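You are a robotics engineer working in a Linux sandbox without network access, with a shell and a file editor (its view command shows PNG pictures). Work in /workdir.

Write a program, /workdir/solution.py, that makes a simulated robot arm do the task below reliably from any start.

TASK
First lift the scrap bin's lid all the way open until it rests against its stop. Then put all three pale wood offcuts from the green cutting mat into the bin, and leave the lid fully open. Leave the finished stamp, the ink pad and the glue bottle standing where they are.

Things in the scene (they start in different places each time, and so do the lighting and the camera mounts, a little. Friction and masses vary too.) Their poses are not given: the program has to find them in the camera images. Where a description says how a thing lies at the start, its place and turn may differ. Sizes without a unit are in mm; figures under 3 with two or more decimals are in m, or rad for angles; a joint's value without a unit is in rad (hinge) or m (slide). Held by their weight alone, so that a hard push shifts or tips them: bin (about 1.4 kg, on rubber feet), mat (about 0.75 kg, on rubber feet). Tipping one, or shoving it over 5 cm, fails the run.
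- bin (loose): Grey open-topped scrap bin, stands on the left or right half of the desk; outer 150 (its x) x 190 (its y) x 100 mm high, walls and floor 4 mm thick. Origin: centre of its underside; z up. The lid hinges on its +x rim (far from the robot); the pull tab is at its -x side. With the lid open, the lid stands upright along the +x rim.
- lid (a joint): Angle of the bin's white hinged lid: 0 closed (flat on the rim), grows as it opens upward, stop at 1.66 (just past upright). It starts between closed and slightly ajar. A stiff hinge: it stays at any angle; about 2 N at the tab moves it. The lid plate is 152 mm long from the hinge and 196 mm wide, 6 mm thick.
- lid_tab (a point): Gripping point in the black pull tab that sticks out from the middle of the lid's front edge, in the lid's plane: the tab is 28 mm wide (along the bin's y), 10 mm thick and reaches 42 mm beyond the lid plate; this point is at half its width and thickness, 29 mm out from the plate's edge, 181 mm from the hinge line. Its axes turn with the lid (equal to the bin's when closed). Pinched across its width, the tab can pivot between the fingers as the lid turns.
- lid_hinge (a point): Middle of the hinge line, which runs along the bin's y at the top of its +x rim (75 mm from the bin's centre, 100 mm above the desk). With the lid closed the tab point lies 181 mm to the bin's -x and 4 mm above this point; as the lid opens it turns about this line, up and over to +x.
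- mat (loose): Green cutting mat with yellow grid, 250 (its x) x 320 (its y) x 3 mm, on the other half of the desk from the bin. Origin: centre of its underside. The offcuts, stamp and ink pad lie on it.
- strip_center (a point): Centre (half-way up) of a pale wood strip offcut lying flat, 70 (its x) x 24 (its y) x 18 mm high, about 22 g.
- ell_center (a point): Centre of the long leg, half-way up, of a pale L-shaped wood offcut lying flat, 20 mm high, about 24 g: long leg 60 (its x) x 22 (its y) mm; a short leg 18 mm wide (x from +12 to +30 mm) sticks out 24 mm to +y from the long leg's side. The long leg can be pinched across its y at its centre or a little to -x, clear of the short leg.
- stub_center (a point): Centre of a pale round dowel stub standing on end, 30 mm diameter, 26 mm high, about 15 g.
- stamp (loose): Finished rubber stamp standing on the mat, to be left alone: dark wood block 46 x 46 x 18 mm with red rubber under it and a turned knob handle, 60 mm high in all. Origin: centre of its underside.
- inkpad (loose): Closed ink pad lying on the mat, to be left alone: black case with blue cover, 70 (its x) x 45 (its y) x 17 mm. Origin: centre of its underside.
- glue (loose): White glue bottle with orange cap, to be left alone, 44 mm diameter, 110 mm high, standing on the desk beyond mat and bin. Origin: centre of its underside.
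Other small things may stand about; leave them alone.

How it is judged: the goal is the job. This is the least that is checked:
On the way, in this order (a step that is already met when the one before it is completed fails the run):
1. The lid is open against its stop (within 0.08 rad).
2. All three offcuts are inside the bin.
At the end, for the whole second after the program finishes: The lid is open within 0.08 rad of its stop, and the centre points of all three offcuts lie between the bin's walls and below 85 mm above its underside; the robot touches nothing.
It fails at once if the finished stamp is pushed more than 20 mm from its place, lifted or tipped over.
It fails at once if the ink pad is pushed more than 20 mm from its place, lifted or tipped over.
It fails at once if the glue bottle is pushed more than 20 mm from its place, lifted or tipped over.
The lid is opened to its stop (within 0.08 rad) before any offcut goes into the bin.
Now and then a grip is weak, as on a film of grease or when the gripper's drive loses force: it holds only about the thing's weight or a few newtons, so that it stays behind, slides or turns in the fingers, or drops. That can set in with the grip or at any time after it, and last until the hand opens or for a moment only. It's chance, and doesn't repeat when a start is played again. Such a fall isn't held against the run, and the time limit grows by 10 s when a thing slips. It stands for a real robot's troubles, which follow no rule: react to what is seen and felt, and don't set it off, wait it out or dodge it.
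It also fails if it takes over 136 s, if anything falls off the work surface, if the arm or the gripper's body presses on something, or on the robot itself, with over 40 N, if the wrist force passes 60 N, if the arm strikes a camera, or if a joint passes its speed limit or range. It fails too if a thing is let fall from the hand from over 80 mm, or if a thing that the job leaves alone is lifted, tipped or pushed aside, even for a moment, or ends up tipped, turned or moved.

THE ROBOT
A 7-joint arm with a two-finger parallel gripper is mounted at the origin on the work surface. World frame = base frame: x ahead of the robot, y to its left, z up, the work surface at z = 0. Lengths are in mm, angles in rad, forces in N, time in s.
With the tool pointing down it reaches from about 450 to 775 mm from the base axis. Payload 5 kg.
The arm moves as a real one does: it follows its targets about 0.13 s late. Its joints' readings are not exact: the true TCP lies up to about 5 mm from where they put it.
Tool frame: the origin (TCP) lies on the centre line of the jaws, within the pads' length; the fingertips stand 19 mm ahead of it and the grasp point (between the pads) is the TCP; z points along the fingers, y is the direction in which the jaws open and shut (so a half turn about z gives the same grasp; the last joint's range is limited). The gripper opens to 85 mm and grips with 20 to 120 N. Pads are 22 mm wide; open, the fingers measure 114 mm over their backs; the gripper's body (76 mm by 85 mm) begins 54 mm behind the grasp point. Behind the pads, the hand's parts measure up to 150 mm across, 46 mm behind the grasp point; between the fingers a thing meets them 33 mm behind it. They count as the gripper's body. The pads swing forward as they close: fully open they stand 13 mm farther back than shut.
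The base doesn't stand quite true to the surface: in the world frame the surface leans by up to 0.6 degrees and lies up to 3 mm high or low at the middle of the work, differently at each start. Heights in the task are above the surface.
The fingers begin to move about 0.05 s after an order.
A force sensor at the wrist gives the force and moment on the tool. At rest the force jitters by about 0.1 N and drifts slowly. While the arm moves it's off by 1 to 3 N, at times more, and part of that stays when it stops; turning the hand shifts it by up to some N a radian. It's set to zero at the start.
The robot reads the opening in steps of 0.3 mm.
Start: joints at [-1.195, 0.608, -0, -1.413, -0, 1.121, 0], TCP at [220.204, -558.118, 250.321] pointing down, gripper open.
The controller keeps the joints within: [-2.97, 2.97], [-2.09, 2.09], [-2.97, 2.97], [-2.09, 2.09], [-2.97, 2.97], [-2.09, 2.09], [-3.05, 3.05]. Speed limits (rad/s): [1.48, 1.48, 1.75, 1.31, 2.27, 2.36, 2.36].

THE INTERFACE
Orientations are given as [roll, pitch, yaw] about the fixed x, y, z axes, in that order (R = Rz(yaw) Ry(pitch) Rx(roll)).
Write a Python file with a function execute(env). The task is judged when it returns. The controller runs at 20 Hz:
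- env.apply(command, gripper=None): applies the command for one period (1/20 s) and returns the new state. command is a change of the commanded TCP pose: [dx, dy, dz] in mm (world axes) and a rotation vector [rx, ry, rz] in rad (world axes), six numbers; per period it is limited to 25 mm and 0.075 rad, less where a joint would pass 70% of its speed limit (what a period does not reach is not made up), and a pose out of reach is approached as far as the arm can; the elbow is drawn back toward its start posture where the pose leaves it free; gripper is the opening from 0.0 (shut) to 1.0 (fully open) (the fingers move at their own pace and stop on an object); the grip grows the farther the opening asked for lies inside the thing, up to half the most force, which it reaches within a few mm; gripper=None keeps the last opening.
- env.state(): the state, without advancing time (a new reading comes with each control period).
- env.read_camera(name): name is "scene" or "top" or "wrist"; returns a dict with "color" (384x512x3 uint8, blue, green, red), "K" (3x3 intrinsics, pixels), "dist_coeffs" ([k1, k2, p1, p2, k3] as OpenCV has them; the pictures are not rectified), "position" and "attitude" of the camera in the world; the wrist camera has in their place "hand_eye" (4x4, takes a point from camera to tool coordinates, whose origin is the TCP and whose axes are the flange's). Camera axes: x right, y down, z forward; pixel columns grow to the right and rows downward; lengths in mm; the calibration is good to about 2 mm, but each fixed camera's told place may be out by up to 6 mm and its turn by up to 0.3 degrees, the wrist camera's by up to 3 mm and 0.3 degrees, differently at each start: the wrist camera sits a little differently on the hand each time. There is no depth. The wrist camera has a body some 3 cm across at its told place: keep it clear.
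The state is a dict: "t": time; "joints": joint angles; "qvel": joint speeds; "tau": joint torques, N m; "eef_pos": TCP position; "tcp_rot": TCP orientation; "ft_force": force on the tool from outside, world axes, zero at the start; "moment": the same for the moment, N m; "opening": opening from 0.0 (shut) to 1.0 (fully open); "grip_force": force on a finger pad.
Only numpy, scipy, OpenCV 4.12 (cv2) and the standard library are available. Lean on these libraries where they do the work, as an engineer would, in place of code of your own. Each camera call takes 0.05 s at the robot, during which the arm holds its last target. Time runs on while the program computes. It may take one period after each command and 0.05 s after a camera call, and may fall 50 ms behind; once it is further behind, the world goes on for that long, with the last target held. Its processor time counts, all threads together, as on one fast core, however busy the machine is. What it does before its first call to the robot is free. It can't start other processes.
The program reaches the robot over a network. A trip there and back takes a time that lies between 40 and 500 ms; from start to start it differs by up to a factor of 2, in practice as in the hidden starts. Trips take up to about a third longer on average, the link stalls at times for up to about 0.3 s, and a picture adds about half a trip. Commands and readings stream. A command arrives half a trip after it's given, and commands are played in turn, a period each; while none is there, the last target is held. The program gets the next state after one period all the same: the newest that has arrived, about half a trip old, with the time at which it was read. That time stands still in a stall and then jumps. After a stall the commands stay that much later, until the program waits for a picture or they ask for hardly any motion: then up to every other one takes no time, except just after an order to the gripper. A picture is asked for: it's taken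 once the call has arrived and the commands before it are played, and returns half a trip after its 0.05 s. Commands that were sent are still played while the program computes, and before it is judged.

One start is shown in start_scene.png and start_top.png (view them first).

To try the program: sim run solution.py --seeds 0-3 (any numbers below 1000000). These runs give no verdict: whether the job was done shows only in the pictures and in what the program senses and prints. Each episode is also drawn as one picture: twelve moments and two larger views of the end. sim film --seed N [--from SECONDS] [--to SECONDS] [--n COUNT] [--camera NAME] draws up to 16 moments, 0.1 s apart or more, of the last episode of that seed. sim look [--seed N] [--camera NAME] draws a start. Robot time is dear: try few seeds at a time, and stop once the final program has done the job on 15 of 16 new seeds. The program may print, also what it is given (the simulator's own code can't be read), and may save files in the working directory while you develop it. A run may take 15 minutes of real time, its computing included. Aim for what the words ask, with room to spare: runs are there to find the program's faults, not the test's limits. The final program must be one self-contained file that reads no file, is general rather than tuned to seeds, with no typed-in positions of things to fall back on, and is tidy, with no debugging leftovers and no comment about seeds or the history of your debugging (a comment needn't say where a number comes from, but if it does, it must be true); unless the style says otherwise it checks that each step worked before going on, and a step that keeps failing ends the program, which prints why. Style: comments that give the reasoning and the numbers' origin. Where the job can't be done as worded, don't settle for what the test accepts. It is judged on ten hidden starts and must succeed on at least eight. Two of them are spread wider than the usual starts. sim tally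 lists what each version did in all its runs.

```bash
cd /workdir; ls -la; sim --help; nproc; python3 -V
```

View /workdir/start_scene.png

View /workdir/start_top.png

```text
total 592
drwxr-xr-x  3 agent agent   4096 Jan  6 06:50 .
drwxr-xr-x 23 root  root    4096 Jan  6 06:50 ..
drwxr-xr-x  2 agent agent   4096 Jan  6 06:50 pics
-rw-r--r--  1 agent agent 316020 Jan  1  1970 start_scene.png
-rw-r--r--  1 agent agent 272752 Jan  1  1970 start_top.png
usage: sim [-h] {run,look,film,tally} ...

positional arguments:
  {run,look,film,tally}

options:
  -h, --help            show this help message and exit
4
Python 3.13.15
```

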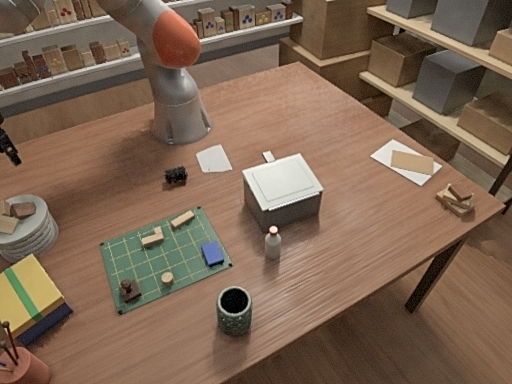

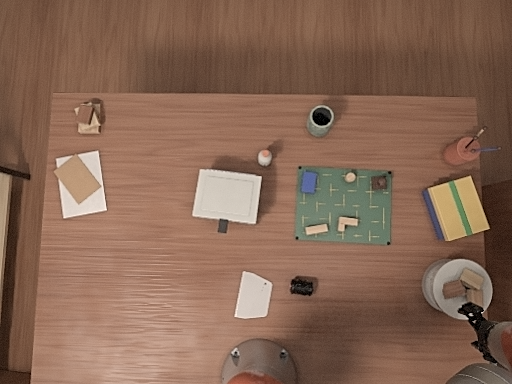

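```bash
cd /workdir; for c in run look film tally; do sim $c -h; done; for s in 0 1 2 3 4 5; do sim look --seed $s --camera top; done; ls pics; python3 -c "import cv2,scipy,numpy;print(cv2.__version__,scipy.__version__,numpy.__version__)"; pip list 2>/dev/null
```

```text
usage: sim run [-h] [--seeds SEEDS] [--film] program

positional arguments:
  program

options:
  -h, --help     show this help message and exit
  --seeds SEEDS
  --film
usage: sim look [-h] [--seed SEED] [--camera CAMERA]

options:
  -h, --help       show this help message and exit
  --seed SEED
  --camera CAMERA
usage: sim film [-h] [--seed SEED] [--from START] [--to STOP] [--n N]
                [--camera CAMERA]

options:
  -h, --help       show this help message and exit
  --seed SEED
  --from START
  --to STOP
  --n N
  --camera CAMERA
usage: sim tally [-h] [program]

positional arguments:
  program

options:
  -h, --help  show this help message and exit
picture: /workdir/pics/look_1.png
picture: /workdir/pics/look_2.png
picture: /workdir/pics/look_3.png
picture: /workdir/pics/look_4.png
picture: /workdir/pics/look_5.png
picture: /workdir/pics/look_6.png
look_1.png
look_2.png
look_3.png
look_4.png
look_5.png
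look_6.png
4.12.0 1.16.1 2.3.5
```

```bash
cd /workdir; for s in 6 7 8 9 10 11; do sim look --seed $s --camera top; done; sim look --seed 0 --camera wrist; sim look --seed 0;  python3 -c "
import cv2,numpy as np
im=[cv2.imread(f'pics/look_{i}.png') for i in range(1,15)]
print([i.shape for i in im])
cv2.imwrite('m.png',np.vstack([np.hstack(im[i:i+3]) for i in (0,3,6,9)]))"
```

View /workdir/m.png

View /workdir/pics/look_13.png

```text
picture: /workdir/pics/look_7.png
picture: /workdir/pics/look_8.png
picture: /workdir/pics/look_9.png
picture: /workdir/pics/look_10.png
picture: /workdir/pics/look_11.png
picture: /workdir/pics/look_12.png
picture: /workdir/pics/look_13.png
picture: /workdir/pics/look_14.png
[(384, 512, 3), (384, 512, 3), (384, 512, 3), (384, 512, 3), (384, 512, 3), (384, 512, 3), (384, 512, 3), (384, 512, 3), (384, 512, 3), (384, 512, 3), (384, 512, 3), (384, 512, 3), (384, 512, 3), (384, 512, 3)]
```

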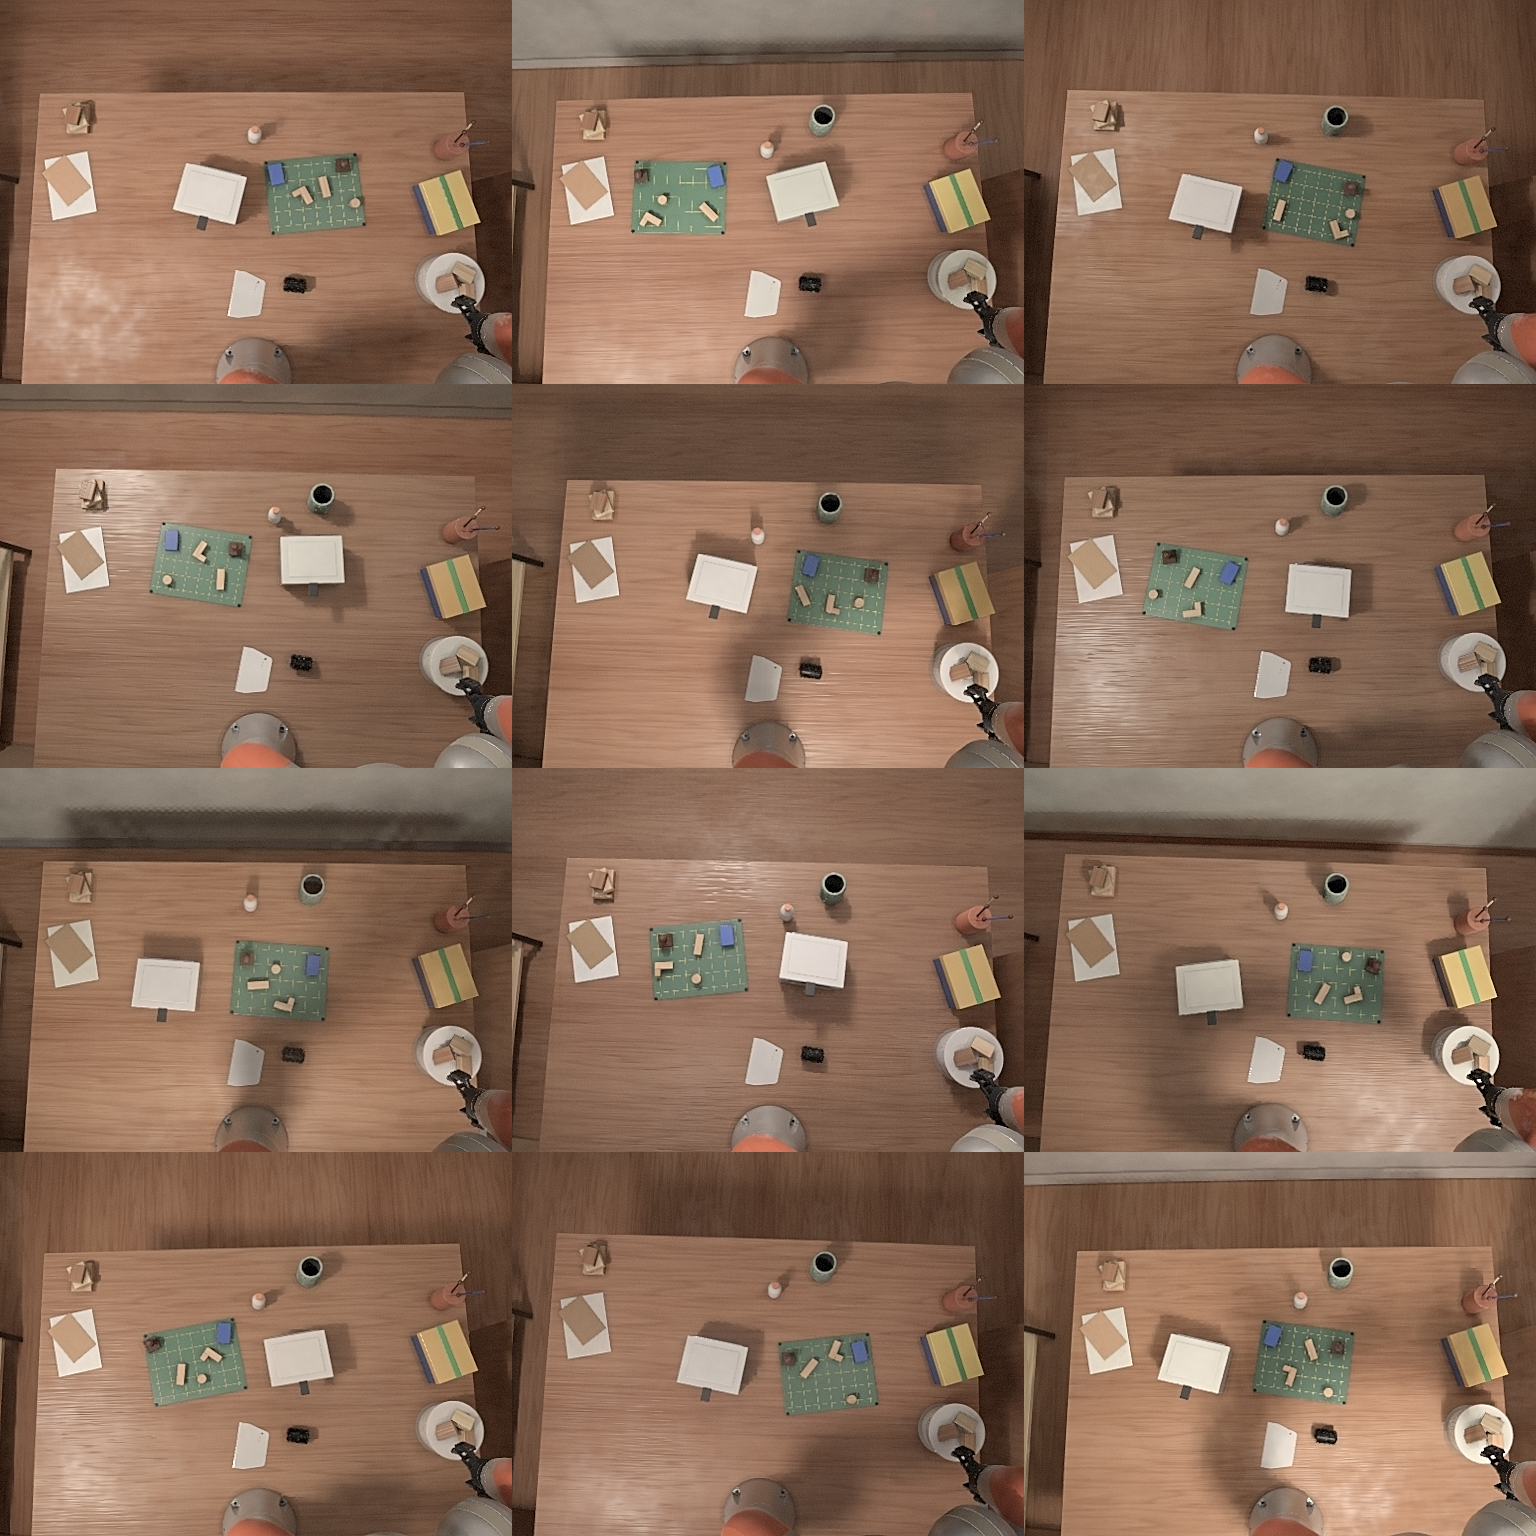

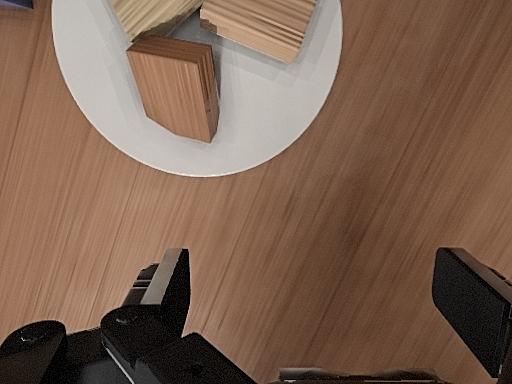

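```bash
cd /workdir; mkdir -p data; cat > probe.py <<'E'
import numpy as np, pickle, time
def execute(env):
    np.set_printoptions(precision=4,suppress=True)
    s=env.state(); print(s)
    d={}
    for n in ("top","scene","wrist"):
        c=env.read_camera(n); d[n]=c
        print(n,{k:v for k,v in c.items() if k!="color"}); print(env.state()["t"])
    pickle.dump(d,open("data/p0.pkl","wb"))
    for i in range(40):
        s=env.apply([0,0,5 if i<10 else 0,0,0,0], 0.5 if i>20 else None); print(i,s["t"],s["eef_pos"],s["opening"],s["ft_force"])
E
sim run probe.py --seeds 0
```

```text
seed 0: ran (5.24 s)
  peaks (forces smoothed over 0.04 s; joint_speed as a share of its limit): {'wrist_N': 1.35, 'joint_speed': 0.1}
  printed:
    {'t': 0.0, 'joints': array([-1.195 ,  0.6078,  0.    , -1.4132, -0.    ,  1.1206,  0.    ]), 'qvel': array([-0.0042, -0.0012, -0.0032,  0.0009,  0.0017,  0.0064,  0.0004]), 'tau': array([ -0.1033, -58.0909,  -0.5828,  23.9013,  -0.649 ,  -0.0009,
             0.0061]), 'eef_pos': array([ 220.2076, -558.1217,  250.3236]), 'tcp_rot': array([-3.1416, -0.    , -1.195 ]), 'ft_force': array([0., 0., 0.]), 'moment': array([-0.0026, -0.0017, -0.004 ]), 'grip_force': 0.0, 'opening': 1.001592505854801}
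    top {'K': array([[402.9307,   0.    , 250.0601],
           [  0.    , 402.9307, 187.8637],
           [  0.    ,   0.    ,   1.    ]]), 'dist_coeffs': array([-0.0236,  0.    ,  0.    ,  0.    ,  0.    ]), 'position': array([ 434.9459,    5.5305, 1358.2712]), 'attitude': array([-3.0111,  0.004 , -1.5781])}
    0.4
    scene {'K': array([[352.9085,   0.    , 256.4282],
           [  0.    , 352.9085, 194.0233],
           [  0.    ,   0.    ,   1.    ]]), 'dist_coeffs': array([-0.0738,  0.    ,  0.    ,  0.    ,  0.    ]), 'position': array([1167.1788, -338.8129,  839.228 ]), 'attitude': array([-2.3857, -0.0078,  1.0215])}
    1.0
    wrist {'K': array([[402.2106,   0.    , 252.759 ],
           [  0.    , 402.2106, 181.1835],
           [  0.    ,   0.    ,   1.    ]]), 'dist_coeffs': array([0.0306, 0.    , 0.    , 0.    , 0.    ]), 'hand_eye': array([[  -0.001 ,   -0.9652,   -0.2616,   66.3859],
           [   1.    ,   -0.001 ,   -0.    ,  -20.9327],
           [  -0.0003,   -0.2616,    0.9652, -123.2446],
           [   0.    ,    0.    ,    0.    ,    1.    ]])}
    1.5833
    0 1.625 [ 220.2078 -558.1137  250.3182] 1.001592505854801 [ 0.0064 -0.0827  0.2043]
    1 1.6583 [ 220.2047 -558.1176  250.3259] 1.001592505854801 [ 0.1492 -0.01    0.1031]
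    2 1.725 [ 220.2007 -558.1168  250.3239] 1.001592505854801 [ 0.0043  0.0559 -0.1119]
    3 1.7833 [ 220.2052 -558.1224  250.3183] 1.001592505854801 [-0.2455 -0.022  -0.1412]
    4 1.8167 [ 220.2154 -558.1107  250.3185] 1.001592505854801 [ 0.1177 -0.0863 -0.0567]
    5 1.8667 [ 220.2027 -558.1211  250.3202] 1.001592505854801 [0.1181 0.0023 0.0563]
    6 1.9333 [ 220.2074 -558.1192  250.3221] 1.001592505854801 [0.1185 0.0392 0.0575]
    7 1.9583 [ 220.2047 -558.1222  250.3184] 1.001592505854801 [ 0.0685 -0.0969 -0.0429]
    8 2.0333 [ 220.1688 -558.0222  251.4709] 1.001592505854801 [ 0.2738  0.496  -1.8591]
    9 2.0667 [ 220.1577 -557.9983  253.2248] 1.001592505854801 [-0.1431 -0.2957 -1.9995]
    10 2.1083 [ 220.1681 -558.0265  256.2605] 1.001592505854801 [-0.2222  0.3723 -1.1121]
    11 2.1667 [ 220.2111 -558.1275  260.9107] 1.001592505854801 [-0.3257  0.2198 -0.4041]
    12 2.225 [ 220.2016 -558.1224  265.4037] 1.001592505854801 [-0.8401  0.0092 -0.5788]
    13 2.275 [ 220.205  -558.1224  269.7778] 1.001592505854801 [-0.2843  0.5378 -0.247 ]
    14 2.3167 [ 220.2074 -558.1297  273.6799] 1.001592505854801 [-0.2122  0.6241  0.228 ]
    15 2.3417 [ 220.2065 -558.138   276.087 ] 1.001592505854801 [ 0.2552  0.4846 -0.7679]
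    16 2.4333 [ 220.2187 -558.1588  285.1145] 1.001592505854801 [-0.067   0.2823 -0.4858]
    17 2.45 [ 220.2282 -558.1609  286.7765] 1.001592505854801 [-0.2542  0.6864 -0.4422]
    18 2.5 [ 220.2205 -558.1645  291.7386] 1.001592505854801 [-0.3584  0.0298 -0.3103]
    19 2.5667 [ 220.2487 -558.2569  296.9007] 1.001592505854801 [ 0.1761 -0.0628  1.5448]
    20 2.5917 [ 220.2599 -558.2635  298.0124] 1.001592505854801 [-0.2137  0.1956  0.8876]
    21 2.675 [ 220.2351 -558.1895  299.7008] 1.001592505854801 [ 0.0303  0.315  -0.0766]
    22 2.7333 [ 220.2137 -558.154   300.069 ] 1.001592505854801 [-0.1306  0.1579 -0.4961]
    23 2.7583 [ 220.2197 -558.1423  300.1531] 1.001592505854801 [-0.06    0.1898 -0.4834]
    24 2.8 [ 220.21   -558.1266  300.2275] 1.001592505854801 [ 0.015   0.068  -0.4283]
    25 2.8833 [ 220.2092 -558.1173  300.2926] 1.001592505854801 [-0.157  -0.0455 -0.43  ]
    26 2.9333 [ 220.2069 -558.1161  300.3132] 1.001592505854801 [-0.0205  0.0169 -0.4551]
    27 2.9667 [ 220.2068 -558.122   300.3123] 1.001592505854801 [-0.1651  0.0949 -0.2038]
    28 3.025 [ 220.2014 -558.1201  300.313 ] 1.001592505854801 [-0.0533  0.1045 -0.3726]
    29 3.075 [ 220.2079 -558.1217  300.3278] 0.9737704918032786 [-0.0144 -0.0395 -0.6239]
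    30 3.125 [ 220.2089 -558.118   300.3209] 0.8972599531615925 [ 0.0549  0.1615 -0.5202]
    31 3.1833 [ 220.2    -558.1204  300.3164] 0.8033606557377049 [-0.0339  0.0128 -0.5573]
    32 3.2167 [ 220.2011 -558.1188  300.3194] 0.7477166276346603 [ 0.072   0.026  -0.3203]
    33 3.275 [ 220.2086 -558.1171  300.323 ] 0.6468618266978923 [-0.0664  0.1464 -0.5912]
    34 3.325 [ 220.2043 -558.1087  300.3138] 0.5599180327868852 [-0.0021  0.0116 -0.4342]
    35 3.375 [ 220.2009 -558.1136  300.3114] 0.5042740046838408 [-0.1064 -0.058  -0.4819]
    36 3.4333 [ 220.2088 -558.116   300.3196] 0.5007962529274005 [-0.0388  0.0157 -0.4481]
    37 3.45 [ 220.2032 -558.1187  300.3182] 0.5007962529274005 [-0.0185  0.0379 -0.4926]
    38 3.5 [ 220.2014 -558.1163  300.3207] 0.5007962529274005 [ 0.0045  0.1163 -0.4086]
    39 3.5833 [ 220.2031 -558.1196  300.3274] 0.5007962529274005 [-0.0269 -0.118  -0.3525]
seed 0 drawn, picture: /workdir/pics/film_1_0.png
1 run
```

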